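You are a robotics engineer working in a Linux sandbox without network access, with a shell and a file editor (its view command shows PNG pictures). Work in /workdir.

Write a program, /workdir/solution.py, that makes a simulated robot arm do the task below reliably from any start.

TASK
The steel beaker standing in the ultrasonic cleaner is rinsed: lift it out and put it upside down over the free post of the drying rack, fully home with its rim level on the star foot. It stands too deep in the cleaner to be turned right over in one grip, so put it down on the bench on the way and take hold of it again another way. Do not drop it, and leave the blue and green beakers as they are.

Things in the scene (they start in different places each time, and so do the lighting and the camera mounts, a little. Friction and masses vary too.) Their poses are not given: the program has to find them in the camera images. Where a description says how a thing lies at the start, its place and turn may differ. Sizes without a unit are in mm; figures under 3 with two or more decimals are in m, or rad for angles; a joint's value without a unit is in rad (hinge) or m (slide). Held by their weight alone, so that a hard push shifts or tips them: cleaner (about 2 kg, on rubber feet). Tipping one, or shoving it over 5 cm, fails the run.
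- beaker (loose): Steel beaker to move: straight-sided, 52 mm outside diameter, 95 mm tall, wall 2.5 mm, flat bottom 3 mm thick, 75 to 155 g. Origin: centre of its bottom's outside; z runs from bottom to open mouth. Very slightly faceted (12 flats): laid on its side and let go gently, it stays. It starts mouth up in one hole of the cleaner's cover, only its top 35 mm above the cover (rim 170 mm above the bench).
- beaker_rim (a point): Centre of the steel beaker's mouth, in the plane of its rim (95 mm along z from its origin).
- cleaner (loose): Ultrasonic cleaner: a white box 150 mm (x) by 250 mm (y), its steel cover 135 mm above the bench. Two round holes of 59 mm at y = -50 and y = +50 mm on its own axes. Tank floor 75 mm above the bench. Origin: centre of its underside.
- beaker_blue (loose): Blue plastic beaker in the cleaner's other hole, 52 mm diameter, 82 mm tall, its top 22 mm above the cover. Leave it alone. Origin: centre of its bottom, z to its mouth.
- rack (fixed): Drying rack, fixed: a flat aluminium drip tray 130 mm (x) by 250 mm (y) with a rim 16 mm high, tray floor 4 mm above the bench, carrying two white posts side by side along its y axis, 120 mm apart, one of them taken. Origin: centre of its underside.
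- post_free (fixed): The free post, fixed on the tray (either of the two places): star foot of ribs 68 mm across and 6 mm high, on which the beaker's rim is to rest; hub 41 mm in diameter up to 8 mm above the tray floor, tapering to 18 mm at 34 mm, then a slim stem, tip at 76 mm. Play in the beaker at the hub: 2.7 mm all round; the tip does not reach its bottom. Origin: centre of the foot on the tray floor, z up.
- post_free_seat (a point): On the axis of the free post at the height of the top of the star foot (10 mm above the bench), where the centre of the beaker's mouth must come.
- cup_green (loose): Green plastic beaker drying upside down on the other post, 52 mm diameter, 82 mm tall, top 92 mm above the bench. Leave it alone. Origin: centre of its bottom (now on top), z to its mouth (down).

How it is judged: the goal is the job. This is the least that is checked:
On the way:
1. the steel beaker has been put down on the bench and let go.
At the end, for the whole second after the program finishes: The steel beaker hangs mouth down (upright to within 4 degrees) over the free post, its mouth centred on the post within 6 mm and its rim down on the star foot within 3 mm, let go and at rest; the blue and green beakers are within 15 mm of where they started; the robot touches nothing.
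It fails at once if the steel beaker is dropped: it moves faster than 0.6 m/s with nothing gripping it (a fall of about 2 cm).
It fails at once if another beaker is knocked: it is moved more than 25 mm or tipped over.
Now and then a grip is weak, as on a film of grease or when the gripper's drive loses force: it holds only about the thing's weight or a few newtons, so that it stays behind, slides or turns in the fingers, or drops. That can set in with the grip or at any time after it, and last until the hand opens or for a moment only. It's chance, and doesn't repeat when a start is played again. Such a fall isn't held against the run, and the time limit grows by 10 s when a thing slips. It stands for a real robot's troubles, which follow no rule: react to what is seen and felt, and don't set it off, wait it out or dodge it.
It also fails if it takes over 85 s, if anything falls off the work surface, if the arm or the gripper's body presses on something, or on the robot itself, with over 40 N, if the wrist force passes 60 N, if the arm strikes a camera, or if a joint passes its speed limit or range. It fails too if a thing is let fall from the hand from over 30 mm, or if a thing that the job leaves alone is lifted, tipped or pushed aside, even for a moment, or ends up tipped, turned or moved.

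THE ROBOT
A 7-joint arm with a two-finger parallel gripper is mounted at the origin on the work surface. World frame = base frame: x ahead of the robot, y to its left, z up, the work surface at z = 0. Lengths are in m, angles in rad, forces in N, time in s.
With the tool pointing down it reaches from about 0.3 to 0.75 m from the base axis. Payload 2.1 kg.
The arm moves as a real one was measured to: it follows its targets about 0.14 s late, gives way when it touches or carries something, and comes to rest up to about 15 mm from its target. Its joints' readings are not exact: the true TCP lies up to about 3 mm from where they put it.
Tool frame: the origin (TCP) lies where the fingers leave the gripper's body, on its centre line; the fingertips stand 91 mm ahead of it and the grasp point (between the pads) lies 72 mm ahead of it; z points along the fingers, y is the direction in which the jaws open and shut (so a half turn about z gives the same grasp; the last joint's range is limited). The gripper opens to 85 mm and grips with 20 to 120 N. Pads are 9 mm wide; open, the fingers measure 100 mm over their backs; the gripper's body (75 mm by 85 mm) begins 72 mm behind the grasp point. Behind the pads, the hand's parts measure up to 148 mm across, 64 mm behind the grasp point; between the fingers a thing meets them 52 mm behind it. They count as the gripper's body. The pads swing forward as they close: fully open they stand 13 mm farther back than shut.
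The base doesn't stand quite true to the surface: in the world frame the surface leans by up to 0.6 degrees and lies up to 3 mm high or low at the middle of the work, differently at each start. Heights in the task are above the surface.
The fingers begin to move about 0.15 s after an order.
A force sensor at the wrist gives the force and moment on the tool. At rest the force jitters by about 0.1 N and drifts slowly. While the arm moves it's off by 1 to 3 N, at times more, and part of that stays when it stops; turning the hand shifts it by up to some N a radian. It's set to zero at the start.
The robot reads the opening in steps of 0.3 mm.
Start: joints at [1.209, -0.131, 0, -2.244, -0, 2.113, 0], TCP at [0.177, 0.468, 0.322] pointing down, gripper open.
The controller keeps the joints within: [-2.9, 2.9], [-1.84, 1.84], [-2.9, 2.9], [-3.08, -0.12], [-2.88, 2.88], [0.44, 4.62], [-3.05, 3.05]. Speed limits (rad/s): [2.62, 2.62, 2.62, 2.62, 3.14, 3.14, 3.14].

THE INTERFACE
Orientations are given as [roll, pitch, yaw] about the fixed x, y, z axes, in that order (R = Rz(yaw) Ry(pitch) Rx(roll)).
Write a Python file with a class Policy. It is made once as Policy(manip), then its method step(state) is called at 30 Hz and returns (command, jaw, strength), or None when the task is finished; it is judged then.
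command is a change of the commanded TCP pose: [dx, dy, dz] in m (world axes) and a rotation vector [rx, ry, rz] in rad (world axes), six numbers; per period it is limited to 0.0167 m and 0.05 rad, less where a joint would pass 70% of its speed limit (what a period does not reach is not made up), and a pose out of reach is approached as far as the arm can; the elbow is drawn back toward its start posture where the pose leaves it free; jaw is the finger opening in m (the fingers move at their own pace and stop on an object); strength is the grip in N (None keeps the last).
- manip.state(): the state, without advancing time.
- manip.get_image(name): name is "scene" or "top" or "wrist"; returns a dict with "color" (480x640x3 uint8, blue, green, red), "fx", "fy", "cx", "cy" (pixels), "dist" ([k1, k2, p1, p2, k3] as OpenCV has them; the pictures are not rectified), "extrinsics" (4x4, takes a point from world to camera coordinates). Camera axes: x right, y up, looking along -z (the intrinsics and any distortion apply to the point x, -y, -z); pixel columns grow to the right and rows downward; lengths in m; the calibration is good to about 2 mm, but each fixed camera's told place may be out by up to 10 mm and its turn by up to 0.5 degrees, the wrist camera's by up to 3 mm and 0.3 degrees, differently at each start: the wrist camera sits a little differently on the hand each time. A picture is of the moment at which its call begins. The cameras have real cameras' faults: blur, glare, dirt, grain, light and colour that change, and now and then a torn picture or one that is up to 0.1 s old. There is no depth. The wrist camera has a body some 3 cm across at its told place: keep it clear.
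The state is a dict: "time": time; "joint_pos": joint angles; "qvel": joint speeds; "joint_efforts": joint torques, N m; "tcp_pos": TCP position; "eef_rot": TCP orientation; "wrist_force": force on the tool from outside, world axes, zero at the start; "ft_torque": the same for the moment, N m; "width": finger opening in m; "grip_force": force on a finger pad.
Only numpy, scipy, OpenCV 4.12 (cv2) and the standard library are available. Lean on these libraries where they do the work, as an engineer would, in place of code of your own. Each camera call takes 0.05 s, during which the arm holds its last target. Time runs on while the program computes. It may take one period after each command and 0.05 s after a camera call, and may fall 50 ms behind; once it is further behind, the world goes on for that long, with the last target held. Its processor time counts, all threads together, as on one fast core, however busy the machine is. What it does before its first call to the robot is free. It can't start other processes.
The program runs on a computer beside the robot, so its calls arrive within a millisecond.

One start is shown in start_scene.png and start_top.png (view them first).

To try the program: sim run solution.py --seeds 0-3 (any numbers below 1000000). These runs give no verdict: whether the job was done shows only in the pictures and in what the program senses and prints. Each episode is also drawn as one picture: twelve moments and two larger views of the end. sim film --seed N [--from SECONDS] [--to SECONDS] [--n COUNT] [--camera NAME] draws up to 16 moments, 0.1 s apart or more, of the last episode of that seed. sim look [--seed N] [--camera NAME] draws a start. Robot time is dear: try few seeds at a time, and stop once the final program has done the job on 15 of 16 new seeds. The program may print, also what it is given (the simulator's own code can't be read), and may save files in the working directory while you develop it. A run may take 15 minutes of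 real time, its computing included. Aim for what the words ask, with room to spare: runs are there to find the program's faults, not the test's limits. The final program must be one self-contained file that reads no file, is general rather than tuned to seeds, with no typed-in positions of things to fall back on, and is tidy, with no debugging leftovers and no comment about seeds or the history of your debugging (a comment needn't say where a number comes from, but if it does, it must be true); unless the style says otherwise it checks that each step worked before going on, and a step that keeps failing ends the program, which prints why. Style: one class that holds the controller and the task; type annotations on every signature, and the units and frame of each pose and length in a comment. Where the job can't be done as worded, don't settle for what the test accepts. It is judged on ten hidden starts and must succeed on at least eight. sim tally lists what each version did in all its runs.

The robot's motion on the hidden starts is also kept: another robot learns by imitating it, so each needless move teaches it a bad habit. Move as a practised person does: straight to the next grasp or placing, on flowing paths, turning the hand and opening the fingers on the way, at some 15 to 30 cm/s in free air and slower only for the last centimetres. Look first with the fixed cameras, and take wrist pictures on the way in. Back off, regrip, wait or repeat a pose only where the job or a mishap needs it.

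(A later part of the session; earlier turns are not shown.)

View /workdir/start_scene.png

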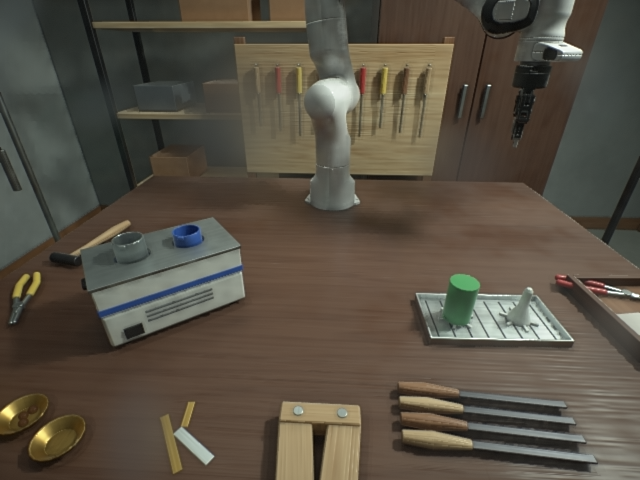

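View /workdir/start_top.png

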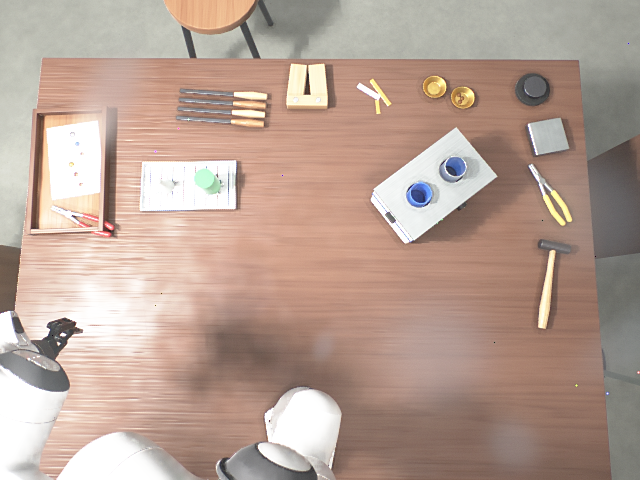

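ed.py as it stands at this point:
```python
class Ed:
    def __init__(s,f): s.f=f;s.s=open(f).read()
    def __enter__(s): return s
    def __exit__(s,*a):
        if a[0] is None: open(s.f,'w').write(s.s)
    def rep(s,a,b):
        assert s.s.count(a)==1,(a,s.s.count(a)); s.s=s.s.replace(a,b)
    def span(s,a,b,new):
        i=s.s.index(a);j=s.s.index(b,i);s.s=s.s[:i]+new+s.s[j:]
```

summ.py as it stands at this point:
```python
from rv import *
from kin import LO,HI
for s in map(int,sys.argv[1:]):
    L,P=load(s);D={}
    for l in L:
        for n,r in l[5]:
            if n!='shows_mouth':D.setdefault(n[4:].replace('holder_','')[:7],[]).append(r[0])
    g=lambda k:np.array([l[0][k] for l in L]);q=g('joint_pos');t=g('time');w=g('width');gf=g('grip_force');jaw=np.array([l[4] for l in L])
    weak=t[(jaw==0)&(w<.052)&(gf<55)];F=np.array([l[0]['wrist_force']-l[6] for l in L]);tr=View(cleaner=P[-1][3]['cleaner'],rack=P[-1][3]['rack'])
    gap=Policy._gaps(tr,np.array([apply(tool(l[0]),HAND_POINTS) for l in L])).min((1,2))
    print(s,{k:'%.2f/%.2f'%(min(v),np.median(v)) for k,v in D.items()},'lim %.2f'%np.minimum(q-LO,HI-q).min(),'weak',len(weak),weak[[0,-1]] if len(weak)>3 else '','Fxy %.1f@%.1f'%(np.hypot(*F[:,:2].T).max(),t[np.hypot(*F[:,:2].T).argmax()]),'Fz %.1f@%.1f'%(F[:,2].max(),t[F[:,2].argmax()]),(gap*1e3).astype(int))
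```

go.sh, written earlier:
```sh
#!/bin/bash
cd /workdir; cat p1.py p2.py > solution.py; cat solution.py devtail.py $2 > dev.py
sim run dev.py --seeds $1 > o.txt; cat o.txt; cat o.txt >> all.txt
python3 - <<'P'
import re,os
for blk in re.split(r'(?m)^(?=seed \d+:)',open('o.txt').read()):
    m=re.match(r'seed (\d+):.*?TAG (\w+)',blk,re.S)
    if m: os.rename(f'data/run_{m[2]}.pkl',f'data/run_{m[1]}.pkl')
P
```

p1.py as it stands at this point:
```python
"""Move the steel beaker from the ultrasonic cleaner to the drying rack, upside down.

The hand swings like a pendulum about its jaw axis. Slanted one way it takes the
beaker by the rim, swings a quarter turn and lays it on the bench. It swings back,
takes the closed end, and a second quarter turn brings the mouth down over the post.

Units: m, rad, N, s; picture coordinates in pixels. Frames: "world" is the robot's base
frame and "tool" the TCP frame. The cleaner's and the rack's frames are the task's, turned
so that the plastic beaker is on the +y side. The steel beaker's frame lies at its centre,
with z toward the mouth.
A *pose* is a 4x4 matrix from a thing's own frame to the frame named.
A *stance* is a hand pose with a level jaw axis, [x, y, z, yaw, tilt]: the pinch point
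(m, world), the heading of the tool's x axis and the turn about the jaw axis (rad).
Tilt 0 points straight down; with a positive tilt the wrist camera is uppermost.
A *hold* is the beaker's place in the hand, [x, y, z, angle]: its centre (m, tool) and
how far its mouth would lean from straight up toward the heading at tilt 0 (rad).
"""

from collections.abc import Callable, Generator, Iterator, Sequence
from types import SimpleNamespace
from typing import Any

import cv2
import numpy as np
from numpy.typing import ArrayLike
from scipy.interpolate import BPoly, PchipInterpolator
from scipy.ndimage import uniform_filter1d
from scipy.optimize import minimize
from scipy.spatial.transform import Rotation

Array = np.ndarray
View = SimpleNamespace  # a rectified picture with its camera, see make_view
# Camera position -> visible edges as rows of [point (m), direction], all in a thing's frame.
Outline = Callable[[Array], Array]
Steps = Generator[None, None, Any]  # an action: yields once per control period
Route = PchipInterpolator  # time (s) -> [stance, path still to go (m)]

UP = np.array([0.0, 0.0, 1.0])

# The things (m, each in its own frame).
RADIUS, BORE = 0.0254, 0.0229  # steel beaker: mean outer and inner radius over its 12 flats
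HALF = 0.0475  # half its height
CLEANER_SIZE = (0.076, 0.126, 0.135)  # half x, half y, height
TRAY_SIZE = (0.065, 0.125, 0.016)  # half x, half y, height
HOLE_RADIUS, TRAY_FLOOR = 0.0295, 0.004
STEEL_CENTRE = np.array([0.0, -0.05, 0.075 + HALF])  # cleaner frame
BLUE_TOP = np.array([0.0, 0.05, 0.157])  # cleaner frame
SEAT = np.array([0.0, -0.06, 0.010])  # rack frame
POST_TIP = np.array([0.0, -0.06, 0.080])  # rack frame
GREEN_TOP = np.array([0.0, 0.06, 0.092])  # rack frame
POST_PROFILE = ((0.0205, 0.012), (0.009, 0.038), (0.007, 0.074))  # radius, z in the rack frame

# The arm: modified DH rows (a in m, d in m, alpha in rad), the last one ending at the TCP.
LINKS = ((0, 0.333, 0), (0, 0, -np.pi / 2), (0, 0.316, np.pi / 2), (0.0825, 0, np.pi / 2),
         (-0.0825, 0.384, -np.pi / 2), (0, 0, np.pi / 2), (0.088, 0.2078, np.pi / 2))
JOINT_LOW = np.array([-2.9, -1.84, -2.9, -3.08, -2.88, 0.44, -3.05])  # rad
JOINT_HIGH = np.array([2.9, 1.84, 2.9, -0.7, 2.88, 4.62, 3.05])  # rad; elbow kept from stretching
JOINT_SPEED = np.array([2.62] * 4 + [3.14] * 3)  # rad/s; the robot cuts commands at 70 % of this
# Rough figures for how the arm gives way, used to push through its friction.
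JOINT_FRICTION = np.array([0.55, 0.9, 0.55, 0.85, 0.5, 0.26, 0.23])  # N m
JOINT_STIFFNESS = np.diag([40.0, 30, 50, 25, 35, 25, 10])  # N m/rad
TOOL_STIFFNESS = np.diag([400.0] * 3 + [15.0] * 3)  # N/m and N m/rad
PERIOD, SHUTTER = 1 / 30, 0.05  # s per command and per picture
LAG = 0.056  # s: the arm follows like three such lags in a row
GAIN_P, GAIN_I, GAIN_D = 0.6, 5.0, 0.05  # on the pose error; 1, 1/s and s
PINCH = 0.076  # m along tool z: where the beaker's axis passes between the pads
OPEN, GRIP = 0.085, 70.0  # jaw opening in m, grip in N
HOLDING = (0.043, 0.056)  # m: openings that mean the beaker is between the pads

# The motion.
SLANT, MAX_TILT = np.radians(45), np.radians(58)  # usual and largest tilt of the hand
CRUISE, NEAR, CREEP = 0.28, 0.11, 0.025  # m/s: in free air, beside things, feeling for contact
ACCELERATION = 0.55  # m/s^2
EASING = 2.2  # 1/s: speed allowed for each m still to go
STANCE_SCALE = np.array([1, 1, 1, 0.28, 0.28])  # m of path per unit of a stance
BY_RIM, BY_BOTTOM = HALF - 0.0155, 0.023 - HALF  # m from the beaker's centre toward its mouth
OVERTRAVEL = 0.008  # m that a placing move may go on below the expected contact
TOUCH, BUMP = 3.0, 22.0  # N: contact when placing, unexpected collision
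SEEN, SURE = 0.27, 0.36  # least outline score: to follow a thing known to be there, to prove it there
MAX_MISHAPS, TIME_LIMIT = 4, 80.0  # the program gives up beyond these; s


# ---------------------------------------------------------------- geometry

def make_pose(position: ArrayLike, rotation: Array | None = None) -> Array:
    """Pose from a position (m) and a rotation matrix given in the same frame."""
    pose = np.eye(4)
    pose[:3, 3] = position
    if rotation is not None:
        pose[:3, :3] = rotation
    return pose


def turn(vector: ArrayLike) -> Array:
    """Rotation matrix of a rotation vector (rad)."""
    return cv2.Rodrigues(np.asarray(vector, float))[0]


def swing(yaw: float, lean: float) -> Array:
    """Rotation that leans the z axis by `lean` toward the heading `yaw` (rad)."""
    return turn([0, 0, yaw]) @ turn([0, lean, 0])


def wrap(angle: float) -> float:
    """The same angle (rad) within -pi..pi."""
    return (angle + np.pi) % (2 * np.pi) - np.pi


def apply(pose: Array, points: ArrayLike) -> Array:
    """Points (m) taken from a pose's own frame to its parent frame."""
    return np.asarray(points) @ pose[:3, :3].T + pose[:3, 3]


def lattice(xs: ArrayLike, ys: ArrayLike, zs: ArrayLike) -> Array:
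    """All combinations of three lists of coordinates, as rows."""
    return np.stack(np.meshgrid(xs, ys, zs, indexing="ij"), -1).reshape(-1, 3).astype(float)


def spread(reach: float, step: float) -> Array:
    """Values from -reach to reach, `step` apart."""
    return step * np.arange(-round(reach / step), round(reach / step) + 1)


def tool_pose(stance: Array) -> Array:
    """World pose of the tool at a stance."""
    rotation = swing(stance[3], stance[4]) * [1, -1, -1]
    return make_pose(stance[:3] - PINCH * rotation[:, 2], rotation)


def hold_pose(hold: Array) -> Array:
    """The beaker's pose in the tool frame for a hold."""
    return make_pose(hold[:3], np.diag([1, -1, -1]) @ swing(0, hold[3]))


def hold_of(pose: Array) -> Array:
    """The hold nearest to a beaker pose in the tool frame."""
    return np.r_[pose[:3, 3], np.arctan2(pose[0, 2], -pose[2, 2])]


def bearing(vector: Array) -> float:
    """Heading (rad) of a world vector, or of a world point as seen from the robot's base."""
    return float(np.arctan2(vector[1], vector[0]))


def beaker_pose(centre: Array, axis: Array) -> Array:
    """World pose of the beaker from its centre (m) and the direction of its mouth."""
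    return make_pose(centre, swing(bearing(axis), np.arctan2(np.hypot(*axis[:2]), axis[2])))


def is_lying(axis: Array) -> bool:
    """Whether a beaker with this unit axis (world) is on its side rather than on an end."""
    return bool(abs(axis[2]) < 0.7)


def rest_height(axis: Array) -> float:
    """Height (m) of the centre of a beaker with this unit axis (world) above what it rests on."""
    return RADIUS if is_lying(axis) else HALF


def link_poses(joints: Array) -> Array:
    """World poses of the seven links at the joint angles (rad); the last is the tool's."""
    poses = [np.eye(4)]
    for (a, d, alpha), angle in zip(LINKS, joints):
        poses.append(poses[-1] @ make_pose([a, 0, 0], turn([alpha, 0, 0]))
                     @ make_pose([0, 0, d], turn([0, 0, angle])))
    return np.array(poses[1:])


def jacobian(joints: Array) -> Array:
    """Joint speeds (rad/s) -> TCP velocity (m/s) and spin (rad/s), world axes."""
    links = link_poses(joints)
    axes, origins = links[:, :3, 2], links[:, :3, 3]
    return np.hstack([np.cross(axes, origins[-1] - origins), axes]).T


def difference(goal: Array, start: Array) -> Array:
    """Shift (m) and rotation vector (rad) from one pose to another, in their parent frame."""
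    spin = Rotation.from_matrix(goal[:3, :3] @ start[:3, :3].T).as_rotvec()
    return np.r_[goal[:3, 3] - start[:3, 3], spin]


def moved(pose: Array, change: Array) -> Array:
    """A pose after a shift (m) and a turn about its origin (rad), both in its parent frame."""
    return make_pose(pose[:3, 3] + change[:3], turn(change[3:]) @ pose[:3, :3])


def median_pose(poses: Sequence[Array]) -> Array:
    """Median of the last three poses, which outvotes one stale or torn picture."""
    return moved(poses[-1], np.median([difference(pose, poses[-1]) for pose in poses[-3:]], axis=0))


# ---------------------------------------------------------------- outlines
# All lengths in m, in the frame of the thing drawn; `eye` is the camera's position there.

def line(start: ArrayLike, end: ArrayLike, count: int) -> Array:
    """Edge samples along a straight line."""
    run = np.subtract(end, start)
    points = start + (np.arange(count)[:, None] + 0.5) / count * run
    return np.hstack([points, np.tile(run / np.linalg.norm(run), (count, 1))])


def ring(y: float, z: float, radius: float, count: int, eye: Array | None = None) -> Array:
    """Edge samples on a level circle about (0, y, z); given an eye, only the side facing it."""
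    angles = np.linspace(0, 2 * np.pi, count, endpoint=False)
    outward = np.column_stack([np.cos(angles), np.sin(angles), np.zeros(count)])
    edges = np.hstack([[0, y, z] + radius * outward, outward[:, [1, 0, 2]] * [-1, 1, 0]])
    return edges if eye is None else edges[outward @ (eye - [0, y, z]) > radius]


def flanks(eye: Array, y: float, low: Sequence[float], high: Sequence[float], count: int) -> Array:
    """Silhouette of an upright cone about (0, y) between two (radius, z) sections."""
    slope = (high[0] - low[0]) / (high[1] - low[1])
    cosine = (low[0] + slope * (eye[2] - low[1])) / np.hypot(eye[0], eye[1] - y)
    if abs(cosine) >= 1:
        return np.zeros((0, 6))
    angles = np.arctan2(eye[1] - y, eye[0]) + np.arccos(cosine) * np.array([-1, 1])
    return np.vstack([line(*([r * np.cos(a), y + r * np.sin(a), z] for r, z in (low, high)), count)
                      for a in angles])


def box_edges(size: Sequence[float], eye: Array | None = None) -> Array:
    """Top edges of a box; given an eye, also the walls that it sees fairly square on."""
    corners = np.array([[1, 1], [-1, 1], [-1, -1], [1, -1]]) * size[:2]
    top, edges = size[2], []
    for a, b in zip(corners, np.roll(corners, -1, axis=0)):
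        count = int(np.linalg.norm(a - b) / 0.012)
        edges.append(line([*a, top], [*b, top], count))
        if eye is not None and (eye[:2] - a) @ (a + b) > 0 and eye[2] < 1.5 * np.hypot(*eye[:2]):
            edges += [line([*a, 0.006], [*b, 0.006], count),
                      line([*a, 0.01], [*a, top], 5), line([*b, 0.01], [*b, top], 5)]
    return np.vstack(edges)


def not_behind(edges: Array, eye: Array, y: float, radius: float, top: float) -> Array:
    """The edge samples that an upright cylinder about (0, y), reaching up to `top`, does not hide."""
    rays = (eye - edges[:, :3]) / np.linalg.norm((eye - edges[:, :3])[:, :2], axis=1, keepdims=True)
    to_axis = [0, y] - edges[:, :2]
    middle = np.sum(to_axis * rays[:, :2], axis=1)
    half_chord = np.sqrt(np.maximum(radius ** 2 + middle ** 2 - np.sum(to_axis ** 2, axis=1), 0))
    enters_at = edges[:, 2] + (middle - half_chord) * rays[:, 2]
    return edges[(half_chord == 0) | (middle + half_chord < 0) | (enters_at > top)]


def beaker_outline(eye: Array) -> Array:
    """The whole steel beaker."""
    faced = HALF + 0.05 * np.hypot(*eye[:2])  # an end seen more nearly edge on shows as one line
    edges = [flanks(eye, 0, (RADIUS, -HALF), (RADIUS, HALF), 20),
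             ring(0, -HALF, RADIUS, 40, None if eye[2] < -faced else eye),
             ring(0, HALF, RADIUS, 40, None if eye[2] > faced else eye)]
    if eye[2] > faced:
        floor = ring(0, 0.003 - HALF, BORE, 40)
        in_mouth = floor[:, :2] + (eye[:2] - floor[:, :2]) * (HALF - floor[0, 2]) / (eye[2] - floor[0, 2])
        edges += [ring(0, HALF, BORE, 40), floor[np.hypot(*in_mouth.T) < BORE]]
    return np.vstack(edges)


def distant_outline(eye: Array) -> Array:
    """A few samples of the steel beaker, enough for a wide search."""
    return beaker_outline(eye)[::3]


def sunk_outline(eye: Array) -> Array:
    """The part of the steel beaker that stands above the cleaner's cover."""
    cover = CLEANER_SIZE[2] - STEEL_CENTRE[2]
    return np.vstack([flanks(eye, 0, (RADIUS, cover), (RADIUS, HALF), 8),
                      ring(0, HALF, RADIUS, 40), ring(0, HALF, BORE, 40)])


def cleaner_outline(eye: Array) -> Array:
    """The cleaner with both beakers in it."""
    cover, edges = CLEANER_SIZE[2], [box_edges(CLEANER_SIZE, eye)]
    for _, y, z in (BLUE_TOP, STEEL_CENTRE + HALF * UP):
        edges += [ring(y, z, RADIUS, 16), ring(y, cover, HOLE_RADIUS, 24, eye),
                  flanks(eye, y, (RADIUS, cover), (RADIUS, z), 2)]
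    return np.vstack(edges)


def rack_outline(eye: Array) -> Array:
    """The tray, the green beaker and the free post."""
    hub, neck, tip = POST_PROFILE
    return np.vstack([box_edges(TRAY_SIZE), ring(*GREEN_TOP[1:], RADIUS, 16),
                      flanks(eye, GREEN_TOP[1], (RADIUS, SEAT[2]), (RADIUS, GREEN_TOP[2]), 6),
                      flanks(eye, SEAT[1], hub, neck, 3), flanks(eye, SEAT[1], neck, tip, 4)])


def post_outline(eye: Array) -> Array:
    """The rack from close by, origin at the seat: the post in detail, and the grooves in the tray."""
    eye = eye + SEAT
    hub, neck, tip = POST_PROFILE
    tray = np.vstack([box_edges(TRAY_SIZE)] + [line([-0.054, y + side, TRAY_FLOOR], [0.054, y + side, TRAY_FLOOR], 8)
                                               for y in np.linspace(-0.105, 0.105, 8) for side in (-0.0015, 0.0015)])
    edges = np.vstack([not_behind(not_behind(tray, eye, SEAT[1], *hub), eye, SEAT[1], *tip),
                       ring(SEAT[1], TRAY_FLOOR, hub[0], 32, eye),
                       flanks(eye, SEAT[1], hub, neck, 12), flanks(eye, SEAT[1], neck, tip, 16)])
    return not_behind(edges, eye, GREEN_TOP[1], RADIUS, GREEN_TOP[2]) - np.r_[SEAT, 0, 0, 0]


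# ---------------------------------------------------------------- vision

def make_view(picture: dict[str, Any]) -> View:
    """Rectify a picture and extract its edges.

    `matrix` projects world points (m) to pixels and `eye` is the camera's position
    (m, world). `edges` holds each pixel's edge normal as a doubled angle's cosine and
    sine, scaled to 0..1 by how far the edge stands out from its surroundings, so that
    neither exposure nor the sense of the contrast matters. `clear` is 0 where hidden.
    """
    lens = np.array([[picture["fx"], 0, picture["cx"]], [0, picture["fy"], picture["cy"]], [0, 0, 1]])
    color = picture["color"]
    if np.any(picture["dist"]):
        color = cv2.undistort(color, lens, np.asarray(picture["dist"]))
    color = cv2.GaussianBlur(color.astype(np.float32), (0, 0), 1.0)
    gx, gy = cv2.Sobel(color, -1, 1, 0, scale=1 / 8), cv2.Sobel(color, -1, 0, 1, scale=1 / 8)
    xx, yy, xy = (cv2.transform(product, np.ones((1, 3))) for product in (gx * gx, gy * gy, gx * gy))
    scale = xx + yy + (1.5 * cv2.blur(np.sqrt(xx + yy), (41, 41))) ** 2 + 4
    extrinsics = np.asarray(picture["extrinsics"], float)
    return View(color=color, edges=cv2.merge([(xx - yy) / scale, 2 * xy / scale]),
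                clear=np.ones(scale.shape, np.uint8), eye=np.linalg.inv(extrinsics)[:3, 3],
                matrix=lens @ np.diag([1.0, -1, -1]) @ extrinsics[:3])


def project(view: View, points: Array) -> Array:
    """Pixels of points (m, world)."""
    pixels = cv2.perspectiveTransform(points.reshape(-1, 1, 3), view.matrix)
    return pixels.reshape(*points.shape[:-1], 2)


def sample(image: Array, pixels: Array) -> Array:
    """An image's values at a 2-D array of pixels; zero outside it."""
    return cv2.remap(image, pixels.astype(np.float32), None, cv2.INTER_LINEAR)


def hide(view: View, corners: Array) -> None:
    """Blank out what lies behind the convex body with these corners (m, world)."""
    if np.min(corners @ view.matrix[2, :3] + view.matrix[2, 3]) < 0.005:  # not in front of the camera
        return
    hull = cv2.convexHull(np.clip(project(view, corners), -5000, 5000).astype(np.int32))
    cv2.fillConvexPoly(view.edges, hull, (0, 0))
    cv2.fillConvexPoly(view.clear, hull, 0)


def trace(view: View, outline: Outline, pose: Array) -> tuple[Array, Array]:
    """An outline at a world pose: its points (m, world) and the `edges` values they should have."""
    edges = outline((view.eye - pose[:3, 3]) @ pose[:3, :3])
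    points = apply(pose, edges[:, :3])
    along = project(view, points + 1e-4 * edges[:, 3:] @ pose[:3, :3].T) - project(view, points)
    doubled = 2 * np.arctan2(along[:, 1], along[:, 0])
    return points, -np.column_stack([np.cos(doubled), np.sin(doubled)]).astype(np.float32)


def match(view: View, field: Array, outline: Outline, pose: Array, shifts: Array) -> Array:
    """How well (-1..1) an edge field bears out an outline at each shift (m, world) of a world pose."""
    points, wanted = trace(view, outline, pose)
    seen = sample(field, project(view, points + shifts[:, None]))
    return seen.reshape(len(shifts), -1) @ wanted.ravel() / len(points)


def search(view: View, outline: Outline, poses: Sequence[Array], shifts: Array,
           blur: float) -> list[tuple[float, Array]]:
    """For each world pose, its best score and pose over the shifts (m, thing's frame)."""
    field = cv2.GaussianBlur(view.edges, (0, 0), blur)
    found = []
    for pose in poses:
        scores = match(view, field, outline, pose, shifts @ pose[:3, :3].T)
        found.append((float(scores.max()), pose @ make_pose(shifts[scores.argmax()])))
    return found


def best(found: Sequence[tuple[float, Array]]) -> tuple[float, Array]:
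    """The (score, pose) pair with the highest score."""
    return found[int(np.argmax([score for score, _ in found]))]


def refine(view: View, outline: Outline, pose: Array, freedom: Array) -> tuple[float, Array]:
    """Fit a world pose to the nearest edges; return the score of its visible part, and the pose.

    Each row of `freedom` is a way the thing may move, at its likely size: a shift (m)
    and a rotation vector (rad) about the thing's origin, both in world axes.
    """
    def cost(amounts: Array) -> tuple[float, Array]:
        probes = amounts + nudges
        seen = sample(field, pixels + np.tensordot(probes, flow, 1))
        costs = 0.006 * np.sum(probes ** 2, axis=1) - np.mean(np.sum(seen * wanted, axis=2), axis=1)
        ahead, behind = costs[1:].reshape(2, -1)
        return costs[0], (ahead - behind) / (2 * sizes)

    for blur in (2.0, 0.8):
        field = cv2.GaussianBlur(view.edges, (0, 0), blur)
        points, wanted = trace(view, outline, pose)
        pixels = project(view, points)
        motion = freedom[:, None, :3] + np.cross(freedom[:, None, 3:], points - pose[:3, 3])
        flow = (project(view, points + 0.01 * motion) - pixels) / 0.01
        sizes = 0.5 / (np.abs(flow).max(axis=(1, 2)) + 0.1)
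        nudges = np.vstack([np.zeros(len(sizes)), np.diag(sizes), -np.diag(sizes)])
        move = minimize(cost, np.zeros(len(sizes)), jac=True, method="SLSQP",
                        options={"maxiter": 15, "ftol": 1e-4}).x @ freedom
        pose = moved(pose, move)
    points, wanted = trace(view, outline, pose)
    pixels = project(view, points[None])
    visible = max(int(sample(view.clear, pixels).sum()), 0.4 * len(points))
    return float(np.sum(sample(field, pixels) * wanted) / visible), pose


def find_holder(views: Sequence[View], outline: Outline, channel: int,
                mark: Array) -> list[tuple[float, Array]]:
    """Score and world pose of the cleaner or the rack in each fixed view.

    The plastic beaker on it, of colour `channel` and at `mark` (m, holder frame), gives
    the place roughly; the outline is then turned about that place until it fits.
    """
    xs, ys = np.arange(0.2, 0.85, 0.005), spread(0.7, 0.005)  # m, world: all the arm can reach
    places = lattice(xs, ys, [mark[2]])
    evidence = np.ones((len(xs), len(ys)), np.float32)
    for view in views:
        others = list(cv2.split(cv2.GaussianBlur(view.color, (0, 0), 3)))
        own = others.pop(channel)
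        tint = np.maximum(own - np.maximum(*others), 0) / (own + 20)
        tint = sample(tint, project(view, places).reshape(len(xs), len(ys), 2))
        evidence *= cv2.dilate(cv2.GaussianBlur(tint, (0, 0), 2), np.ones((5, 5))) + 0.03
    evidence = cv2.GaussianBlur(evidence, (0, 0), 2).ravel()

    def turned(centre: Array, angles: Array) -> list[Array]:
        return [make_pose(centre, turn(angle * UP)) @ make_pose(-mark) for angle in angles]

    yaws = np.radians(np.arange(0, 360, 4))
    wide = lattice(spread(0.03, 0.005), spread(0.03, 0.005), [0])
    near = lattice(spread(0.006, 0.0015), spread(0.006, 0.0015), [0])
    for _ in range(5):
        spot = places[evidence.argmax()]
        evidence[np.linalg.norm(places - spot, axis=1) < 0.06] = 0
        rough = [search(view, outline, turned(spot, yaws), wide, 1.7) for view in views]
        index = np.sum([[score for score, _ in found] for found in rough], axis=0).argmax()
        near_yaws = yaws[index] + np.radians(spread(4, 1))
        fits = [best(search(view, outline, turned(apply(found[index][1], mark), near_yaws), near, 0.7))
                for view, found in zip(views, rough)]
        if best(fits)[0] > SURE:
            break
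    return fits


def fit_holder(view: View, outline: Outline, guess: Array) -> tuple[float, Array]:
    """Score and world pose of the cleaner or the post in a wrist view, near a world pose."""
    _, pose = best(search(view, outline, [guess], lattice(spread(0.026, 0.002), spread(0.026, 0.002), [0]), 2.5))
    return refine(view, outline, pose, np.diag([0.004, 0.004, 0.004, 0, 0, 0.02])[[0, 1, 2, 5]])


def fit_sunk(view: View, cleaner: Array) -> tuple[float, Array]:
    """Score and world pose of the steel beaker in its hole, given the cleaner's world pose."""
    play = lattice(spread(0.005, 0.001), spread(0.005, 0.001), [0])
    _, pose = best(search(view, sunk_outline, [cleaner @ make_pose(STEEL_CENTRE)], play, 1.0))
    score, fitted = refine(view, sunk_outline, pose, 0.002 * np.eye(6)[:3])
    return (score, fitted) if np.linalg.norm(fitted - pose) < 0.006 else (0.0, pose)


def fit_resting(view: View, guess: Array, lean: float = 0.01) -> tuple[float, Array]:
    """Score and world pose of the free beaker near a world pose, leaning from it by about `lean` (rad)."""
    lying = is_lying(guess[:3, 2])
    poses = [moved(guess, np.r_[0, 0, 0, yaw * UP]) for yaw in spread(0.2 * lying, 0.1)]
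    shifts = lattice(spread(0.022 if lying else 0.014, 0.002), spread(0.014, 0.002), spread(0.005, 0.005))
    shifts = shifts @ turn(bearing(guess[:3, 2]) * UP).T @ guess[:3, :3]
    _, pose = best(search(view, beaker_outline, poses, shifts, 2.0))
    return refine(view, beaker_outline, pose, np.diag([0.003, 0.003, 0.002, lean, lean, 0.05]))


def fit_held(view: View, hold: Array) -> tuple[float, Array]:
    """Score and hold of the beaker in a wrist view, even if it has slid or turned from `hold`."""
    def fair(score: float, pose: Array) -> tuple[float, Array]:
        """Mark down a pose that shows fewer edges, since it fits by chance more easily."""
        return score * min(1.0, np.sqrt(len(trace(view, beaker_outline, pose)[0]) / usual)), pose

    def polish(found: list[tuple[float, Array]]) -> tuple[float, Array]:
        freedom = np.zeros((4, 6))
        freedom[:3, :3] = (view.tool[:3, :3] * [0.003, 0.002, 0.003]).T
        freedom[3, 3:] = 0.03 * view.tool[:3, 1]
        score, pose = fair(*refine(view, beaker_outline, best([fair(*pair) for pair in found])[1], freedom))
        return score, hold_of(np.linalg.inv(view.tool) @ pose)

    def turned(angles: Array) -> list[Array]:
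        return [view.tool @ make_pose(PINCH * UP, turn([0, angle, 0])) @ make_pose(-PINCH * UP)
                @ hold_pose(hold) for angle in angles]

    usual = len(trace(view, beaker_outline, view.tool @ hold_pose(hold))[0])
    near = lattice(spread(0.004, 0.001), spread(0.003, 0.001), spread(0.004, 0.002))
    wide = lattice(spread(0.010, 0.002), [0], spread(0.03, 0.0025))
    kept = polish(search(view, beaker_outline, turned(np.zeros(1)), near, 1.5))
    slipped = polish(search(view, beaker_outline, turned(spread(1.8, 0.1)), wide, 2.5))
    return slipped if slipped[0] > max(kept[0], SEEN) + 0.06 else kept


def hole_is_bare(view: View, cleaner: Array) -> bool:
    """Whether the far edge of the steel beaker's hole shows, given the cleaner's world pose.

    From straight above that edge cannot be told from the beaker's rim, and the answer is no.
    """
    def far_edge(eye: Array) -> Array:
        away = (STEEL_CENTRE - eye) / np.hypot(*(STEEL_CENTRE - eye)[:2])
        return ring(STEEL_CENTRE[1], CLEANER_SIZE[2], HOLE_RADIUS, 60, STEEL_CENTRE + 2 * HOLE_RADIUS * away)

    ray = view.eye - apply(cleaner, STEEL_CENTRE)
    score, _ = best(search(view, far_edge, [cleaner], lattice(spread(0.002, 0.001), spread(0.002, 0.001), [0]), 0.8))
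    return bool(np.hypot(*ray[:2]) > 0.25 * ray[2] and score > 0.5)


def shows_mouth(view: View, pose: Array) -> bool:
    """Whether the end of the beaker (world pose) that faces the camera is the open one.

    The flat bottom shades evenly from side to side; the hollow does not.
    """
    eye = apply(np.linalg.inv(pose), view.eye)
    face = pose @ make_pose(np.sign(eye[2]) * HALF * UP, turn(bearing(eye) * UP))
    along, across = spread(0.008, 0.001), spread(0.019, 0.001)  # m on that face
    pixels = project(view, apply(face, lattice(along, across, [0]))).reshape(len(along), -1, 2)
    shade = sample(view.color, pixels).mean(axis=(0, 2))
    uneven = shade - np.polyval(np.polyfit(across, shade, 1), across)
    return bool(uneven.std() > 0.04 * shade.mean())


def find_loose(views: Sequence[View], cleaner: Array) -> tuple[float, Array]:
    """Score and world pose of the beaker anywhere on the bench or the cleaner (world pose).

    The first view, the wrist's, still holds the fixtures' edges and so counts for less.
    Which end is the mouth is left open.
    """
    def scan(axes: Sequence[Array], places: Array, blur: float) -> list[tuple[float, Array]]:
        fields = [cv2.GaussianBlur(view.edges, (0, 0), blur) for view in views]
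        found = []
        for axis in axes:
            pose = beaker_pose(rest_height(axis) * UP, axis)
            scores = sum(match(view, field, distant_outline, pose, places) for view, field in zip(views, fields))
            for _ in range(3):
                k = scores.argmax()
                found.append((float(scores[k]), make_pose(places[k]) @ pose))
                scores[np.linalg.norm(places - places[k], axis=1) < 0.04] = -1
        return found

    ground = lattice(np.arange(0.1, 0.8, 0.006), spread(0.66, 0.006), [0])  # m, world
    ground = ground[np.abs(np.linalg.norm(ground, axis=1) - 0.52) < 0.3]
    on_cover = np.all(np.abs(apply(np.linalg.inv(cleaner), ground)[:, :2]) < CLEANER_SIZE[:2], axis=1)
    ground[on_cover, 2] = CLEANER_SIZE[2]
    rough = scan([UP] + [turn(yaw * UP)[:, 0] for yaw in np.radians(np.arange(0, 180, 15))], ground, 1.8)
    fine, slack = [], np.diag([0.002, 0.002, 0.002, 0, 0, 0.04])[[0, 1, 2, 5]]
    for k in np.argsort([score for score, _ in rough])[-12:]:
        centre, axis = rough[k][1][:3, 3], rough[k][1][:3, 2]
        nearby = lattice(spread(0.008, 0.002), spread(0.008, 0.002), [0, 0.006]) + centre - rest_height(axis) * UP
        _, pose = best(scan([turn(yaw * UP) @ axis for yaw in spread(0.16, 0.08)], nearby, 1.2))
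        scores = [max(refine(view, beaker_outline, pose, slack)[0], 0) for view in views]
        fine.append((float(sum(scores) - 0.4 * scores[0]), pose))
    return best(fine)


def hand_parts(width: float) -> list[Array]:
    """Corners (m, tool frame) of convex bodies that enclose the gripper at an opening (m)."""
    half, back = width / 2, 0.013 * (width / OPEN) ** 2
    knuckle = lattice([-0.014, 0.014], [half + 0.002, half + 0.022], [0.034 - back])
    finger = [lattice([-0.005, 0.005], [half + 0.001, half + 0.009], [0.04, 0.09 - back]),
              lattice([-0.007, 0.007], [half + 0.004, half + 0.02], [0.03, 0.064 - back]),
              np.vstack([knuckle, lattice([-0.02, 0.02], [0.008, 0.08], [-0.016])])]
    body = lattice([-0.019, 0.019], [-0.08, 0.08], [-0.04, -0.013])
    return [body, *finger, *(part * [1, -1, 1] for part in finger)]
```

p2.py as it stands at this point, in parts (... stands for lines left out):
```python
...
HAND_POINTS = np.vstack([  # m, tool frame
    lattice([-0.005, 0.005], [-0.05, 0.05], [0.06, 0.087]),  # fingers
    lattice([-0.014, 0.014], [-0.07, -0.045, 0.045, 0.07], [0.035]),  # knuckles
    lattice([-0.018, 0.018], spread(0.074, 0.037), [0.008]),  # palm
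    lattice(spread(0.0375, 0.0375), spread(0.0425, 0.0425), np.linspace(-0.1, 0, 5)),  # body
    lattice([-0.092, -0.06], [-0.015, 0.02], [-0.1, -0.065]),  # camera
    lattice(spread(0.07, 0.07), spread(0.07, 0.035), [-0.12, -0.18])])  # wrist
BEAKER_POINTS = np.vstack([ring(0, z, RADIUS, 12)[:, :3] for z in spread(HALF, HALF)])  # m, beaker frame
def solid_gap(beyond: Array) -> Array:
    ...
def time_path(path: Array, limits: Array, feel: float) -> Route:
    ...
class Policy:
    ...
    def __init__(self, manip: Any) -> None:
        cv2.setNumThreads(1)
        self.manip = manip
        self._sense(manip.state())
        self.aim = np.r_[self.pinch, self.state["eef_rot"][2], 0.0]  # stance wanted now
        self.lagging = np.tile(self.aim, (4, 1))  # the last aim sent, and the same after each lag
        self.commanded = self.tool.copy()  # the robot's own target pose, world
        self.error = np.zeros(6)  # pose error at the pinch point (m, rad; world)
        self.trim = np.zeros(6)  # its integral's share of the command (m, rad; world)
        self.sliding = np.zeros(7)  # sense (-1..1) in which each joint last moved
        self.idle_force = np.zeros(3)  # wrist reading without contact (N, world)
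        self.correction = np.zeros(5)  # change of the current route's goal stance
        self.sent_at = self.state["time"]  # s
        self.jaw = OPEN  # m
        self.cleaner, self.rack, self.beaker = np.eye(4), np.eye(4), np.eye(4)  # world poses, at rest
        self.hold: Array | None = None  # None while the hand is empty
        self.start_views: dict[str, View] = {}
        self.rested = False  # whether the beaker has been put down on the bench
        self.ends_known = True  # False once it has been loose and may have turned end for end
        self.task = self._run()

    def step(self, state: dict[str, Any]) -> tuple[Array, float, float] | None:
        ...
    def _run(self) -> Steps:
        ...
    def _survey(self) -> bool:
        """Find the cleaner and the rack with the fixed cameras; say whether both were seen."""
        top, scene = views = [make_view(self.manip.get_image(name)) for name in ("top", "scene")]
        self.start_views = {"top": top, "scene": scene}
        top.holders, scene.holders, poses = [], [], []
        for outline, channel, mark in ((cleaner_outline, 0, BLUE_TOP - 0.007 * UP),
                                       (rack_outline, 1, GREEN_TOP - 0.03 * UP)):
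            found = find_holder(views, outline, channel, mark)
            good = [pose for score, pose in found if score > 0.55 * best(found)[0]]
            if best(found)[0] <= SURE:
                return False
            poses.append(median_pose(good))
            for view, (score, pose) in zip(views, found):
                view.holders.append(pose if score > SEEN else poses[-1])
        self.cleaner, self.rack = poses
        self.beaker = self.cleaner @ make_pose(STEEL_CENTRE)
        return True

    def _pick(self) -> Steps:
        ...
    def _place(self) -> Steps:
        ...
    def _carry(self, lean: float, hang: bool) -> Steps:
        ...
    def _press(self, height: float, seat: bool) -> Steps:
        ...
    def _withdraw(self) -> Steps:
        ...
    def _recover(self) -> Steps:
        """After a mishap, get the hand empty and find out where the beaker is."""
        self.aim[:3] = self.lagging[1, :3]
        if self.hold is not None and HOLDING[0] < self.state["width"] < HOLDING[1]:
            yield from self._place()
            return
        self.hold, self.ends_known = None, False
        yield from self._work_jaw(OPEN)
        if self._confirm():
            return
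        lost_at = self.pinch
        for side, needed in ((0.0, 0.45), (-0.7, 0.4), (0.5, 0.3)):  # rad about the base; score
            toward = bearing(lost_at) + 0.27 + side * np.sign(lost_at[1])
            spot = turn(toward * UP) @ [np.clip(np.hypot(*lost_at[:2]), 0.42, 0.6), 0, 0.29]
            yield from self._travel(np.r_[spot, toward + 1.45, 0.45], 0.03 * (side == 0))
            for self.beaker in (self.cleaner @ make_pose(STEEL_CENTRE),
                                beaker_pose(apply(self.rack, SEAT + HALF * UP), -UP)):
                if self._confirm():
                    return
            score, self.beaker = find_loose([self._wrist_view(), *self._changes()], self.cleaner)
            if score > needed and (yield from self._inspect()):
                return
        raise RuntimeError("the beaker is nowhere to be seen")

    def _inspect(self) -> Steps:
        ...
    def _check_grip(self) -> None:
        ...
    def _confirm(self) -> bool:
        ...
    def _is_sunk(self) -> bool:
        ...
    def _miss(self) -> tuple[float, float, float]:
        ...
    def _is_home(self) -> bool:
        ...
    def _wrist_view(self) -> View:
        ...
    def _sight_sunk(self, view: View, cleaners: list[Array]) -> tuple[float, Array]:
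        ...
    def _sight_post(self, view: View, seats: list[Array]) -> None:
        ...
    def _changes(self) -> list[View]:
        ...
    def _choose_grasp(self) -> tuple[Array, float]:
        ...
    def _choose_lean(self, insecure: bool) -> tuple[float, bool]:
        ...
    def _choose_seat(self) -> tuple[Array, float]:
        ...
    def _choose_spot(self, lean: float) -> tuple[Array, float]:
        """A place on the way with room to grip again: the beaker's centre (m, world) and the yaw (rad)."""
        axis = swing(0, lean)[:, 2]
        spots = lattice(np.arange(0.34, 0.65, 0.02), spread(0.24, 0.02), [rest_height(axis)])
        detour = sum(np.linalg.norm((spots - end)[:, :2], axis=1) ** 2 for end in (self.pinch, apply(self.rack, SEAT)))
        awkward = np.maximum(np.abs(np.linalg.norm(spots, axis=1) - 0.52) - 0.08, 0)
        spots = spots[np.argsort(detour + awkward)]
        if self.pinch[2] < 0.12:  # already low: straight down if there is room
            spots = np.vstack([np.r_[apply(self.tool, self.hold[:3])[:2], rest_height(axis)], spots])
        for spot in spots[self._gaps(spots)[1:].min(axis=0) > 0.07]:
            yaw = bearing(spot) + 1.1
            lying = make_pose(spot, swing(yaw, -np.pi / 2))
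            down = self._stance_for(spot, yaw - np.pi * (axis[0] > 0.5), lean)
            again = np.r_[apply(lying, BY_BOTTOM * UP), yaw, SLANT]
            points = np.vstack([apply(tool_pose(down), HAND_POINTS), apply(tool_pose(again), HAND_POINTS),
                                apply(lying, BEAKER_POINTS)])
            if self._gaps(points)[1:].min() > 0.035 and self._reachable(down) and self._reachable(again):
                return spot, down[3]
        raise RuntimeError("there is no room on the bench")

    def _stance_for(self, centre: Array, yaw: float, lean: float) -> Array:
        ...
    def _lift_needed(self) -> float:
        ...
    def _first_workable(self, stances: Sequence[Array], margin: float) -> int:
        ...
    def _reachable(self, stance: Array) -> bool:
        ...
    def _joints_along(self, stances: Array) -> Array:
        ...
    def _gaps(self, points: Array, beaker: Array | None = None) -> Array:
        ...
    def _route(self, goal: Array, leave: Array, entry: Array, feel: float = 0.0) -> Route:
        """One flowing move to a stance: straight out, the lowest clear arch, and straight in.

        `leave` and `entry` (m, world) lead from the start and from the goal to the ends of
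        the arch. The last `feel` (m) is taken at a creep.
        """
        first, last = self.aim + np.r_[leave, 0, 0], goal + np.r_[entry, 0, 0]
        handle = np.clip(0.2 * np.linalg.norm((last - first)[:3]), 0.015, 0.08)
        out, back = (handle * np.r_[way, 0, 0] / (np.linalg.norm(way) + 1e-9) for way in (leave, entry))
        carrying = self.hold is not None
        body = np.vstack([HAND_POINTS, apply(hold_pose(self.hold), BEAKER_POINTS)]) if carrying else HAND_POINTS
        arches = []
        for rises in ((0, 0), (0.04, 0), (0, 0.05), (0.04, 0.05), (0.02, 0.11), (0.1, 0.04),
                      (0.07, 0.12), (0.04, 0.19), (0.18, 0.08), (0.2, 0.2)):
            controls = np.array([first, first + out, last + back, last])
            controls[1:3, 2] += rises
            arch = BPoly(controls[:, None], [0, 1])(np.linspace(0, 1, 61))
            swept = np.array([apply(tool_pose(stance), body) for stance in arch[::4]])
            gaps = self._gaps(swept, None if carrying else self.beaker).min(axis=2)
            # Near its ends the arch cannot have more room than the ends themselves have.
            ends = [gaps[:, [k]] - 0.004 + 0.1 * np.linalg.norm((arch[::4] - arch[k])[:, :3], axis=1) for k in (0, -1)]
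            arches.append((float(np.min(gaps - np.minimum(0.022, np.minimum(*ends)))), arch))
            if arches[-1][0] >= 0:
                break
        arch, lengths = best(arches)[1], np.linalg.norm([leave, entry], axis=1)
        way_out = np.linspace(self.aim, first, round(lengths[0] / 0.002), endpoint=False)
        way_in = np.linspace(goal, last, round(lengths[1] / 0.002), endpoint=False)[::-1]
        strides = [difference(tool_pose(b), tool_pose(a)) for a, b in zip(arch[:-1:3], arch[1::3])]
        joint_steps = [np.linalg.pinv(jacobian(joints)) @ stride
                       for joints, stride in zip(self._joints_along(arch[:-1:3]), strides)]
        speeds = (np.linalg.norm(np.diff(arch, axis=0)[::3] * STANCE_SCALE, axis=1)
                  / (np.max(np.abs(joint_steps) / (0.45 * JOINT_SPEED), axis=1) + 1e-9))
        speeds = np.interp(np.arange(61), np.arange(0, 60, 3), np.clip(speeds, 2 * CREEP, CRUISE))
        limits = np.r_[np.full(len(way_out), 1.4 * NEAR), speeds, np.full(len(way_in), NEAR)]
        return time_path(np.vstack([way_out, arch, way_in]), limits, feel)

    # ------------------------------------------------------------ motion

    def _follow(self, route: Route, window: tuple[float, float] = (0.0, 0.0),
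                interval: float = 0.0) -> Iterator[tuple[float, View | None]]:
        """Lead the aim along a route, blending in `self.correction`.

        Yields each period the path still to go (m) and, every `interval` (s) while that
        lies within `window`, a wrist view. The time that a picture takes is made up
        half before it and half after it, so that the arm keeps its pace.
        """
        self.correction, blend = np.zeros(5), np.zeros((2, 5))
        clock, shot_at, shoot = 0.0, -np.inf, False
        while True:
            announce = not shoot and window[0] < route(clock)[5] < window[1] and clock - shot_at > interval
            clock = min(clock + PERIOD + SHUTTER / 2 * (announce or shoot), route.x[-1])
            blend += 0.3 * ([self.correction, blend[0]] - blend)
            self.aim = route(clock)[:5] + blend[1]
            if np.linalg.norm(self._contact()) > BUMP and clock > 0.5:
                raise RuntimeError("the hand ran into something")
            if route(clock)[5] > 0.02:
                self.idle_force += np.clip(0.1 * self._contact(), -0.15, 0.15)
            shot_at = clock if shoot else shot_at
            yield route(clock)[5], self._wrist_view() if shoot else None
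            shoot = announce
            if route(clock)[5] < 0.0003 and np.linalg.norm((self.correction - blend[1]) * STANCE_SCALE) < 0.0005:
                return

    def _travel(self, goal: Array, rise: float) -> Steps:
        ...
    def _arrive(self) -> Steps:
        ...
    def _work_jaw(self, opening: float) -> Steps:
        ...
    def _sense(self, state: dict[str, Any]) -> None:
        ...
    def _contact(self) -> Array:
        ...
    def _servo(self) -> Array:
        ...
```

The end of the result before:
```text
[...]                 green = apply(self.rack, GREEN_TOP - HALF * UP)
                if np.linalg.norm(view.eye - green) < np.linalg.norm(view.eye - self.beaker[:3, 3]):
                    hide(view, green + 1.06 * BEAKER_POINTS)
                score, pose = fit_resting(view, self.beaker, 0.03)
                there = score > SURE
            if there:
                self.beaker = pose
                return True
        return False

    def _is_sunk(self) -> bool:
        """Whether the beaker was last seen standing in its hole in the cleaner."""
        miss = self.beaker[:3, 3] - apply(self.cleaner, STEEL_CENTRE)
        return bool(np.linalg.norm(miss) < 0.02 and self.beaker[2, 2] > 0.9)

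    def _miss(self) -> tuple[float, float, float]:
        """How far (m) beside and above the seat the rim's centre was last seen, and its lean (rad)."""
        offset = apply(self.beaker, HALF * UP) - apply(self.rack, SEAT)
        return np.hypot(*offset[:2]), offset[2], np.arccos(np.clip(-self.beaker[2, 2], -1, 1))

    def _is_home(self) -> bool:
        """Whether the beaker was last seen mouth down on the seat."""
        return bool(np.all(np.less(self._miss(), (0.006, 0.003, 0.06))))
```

```bash
cd /workdir; python3 - <<'E'
from ed import Ed
with Ed('p1.py') as e:
    e.rep("        if best(fits)[0] > SURE:","        if best(fits)[0] > SURE_AFAR:")
    e.span("SEEN, SURE =","\n\n# ---",'''
# Least outline scores.
SEEN = 0.27  # to follow a thing that is known to be there
SURE, SURE_AFAR = 0.36, 0.32  # to prove that it is there: wrist camera, fixed cameras

MAX_MISHAPS, TIME_LIMIT = 4, 80.0  # a count and s: beyond either the program gives up
''')
    e.rep("np.linalg.norm(fitted - pose) <","np.linalg.norm((fitted - pose)[:3, 3]) <")
    e.span('    _, pose = best(search(view, outline, [guess], lattice','    return refine(view, outline, pose, np.diag([0.004','''    shifts = lattice(spread(0.026, 0.002), spread(0.026, 0.002), [0])
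    _, pose = best(search(view, outline, [guess], shifts, 2.5))
''')
    e.rep("over the shifts (m, thing's frame).","over the shifts (m, thing's frame); blur in pixels.")
with Ed('p2.py') as e:
    e.span("            good = [pose for","            for view, (score",'''            if best(found)[0] <= SURE_AFAR:
                return False
            poses.append(median_pose([pose for score, pose in found if score > 0.55 * best(found)[0]]))
''')
    e.rep("top.holders, scene.holders, poses = [], [], []","top.holders, scene.holders, poses = [], [], []  # world poses by each camera, and by both")
    e.rep("self.start_views: dict[str, View] = {}","self.start_views: dict[str, View] = {}  # the fixed cameras' first views")
    e.span("            for self.beaker in","                if self._confirm()",'''            for guess in (self.cleaner @ make_pose(STEEL_CENTRE),
                          beaker_pose(apply(self.rack, SEAT + HALF * UP), -UP)):
                self.beaker = guess
''')
    e.rep("        detour = sum(np.linalg.norm((spots - end)[:, :2], axis=1) ** 2 for end in (self.pinch, apply(self.rack, SEAT)))","        ends = (self.pinch, apply(self.rack, SEAT))\n        detour = sum(np.linalg.norm((spots - end)[:, :2], axis=1) ** 2 for end in ends)")
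    e.rep("[:, :3], axis=1) for k in (0, -1)]","[:, :3], axis=1)\n                    for k in (0, -1)]")
    e.rep("every `interval` (s) while that\n        lies within `window`, a wrist view. The time that a picture takes is made up\n        half before it and half after it, so that the arm keeps its pace.","while that lies within `window` (m),\n        wrist views at least `interval` (s) apart. The time that a picture takes is made up\n        half before it and half after it, so that the arm keeps its pace.")
E
cat > inj.py <<'E'
_I={'n':0,'j':OPEN,'t':None,'t0':None,'w':.049}
def INJECT(s,r):
    k,cond,slack=PLAN
    if s.jaw!=_I['j']:
        _I['j']=s.jaw
        if s.jaw==0:_I['n']+=1;_I['t']=s.state['time']
    if _I['n']==k and _I['t0'] is None and s.hold is not None and cond(s,s.state['time']-_I['t']): _I['t0']=s.state['time'];print('INJECT',_I['t0'],s.pinch)
    if slack and _I['t0'] is not None and _I['n']==k and s.jaw==0:
        _I['w']+=np.clip((s.state['grip_force']-slack)*6e-6,-5e-5,1.2e-4);return r[0],_I['w'],20
    if _I['t0'] is not None and s.state['time']-_I['t0']<.4: return r[0],.056,r[2]
    return r
E
(cat inj.py; echo "PLAN=(1,lambda s,t:t>.9,3)") > i1.py; ./go.sh 19 i1.py; (cat inj.py; echo "PLAN=(2,lambda s,t:t>.6,2)") > i1.py; ./go.sh 4 i1.py;  (cat inj.py; echo "PLAN=(2,lambda s,t:t>2 and s.aim[4]<-.7,0)") > i1.py; ./go.sh 5 i1.py; python3 summ.py 19 4 5
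```

```text
seed 19: ran (29.72 s, 1.32 s of it while the program computed)
  peaks (forces smoothed over 0.04 s; joint_speed as a share of its limit): {'wrist_N': 6.78, 'joint_speed': 0.54}
  printed:
    TAG 366b06c0
    INJECT 5.1 [ 0.43840709 -0.17669808  0.16258119]
    Mishap at 13.7 s: the beaker is not in the fingers (0 mm apart).
    Done: the rim is seen 0.3 mm off the post's axis and 0.9 mm above the foot, leaning 0.8 degrees.
seed 19 drawn, picture: /workdir/pics/film_41_19.png
1 run
seed 4: stopped at 37.58 s: the program stopped with an error, or used up its computing time (37.58 s, 3.18 s of it while the program computed)
  peaks (forces smoothed over 0.04 s; joint_speed as a share of its limit): {'wrist_N': 3.99, 'joint_speed': 0.58}
  printed:
    Traceback (most recent call last):
      File "/workdir/dev.py", line 1172, in step
        _pk.dump((s._log, s._m.pics), s._f); s._f.flush(); s._log = []; s._m.pics = []
        ~~~~~~~~^^^^^^^^^^^^^^^^^^^^^^^^^^^
    OSError: [Errno 27] File too large
    TAG 85ff902a
    INJECT 13.625 [ 0.54057521 -0.0859176   0.02540746]
    The beaker has shifted in the fingers at 15.2 s.
    The beaker has shifted in the fingers at 16.0 s.
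    Mishap at 21.1 s: the wrist camera does not see the beaker where it should be.
    Mishap at 36.4 s: the beaker is nowhere to be seen.
seed 4 drawn, picture: /workdir/pics/film_42_4.png
1 run
seed 5: ran (21.28 s, 0.28 s of it while the program computed)
  peaks (forces smoothed over 0.04 s; joint_speed as a share of its limit): {'wrist_N': 4.22, 'joint_speed': 0.53}
  printed:
    TAG 8eb70fbd
    INJECT 15.6333 [0.62296002 0.2728368  0.19675974]
    Mishap at 16.3 s: the beaker is not in the fingers (43 mm apart).
    Done: the rim is seen 3.0 mm off the post's axis and -0.1 mm above the foot, leaning 0.8 degrees.
seed 5 drawn, picture: /workdir/pics/film_43_5.png
1 run
19 {'cleaner': '0.09/0.58', 'sunk': '0.00/0.49', 'held': '0.03/0.42', 'resting': '0.11/0.30', '_loose': '0.79/0.79', 'post_ou': '0.21/0.46'} lim 0.30 weak 126 [ 4.567 22.592] Fxy 7.6@4.6 Fz 13.1@22.6 [ 0  8 33 57 24 36]
4 {'cleaner': '0.00/0.58', 'sunk': '0.00/0.03', 'held': '0.01/0.46', 'resting': '0.00/0.12', '_loose': '0.17/0.26'} lim 0.50 weak 127 [ 5.475 18.642] Fxy 2.6@9.8 Fz 8.1@13.4 [13  8 91 24 35 87]
5 {'cleaner': '0.00/0.59', 'sunk': '0.00/0.46', 'held': '0.03/0.46', 'resting': '0.00/0.48', 'post_ou': '0.18/0.37'} lim 0.41 weak 4 [ 5.033 16.267] Fxy 2.3@9.3 Fz 9.2@9.3 [10  8 89 51 46 53]
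```

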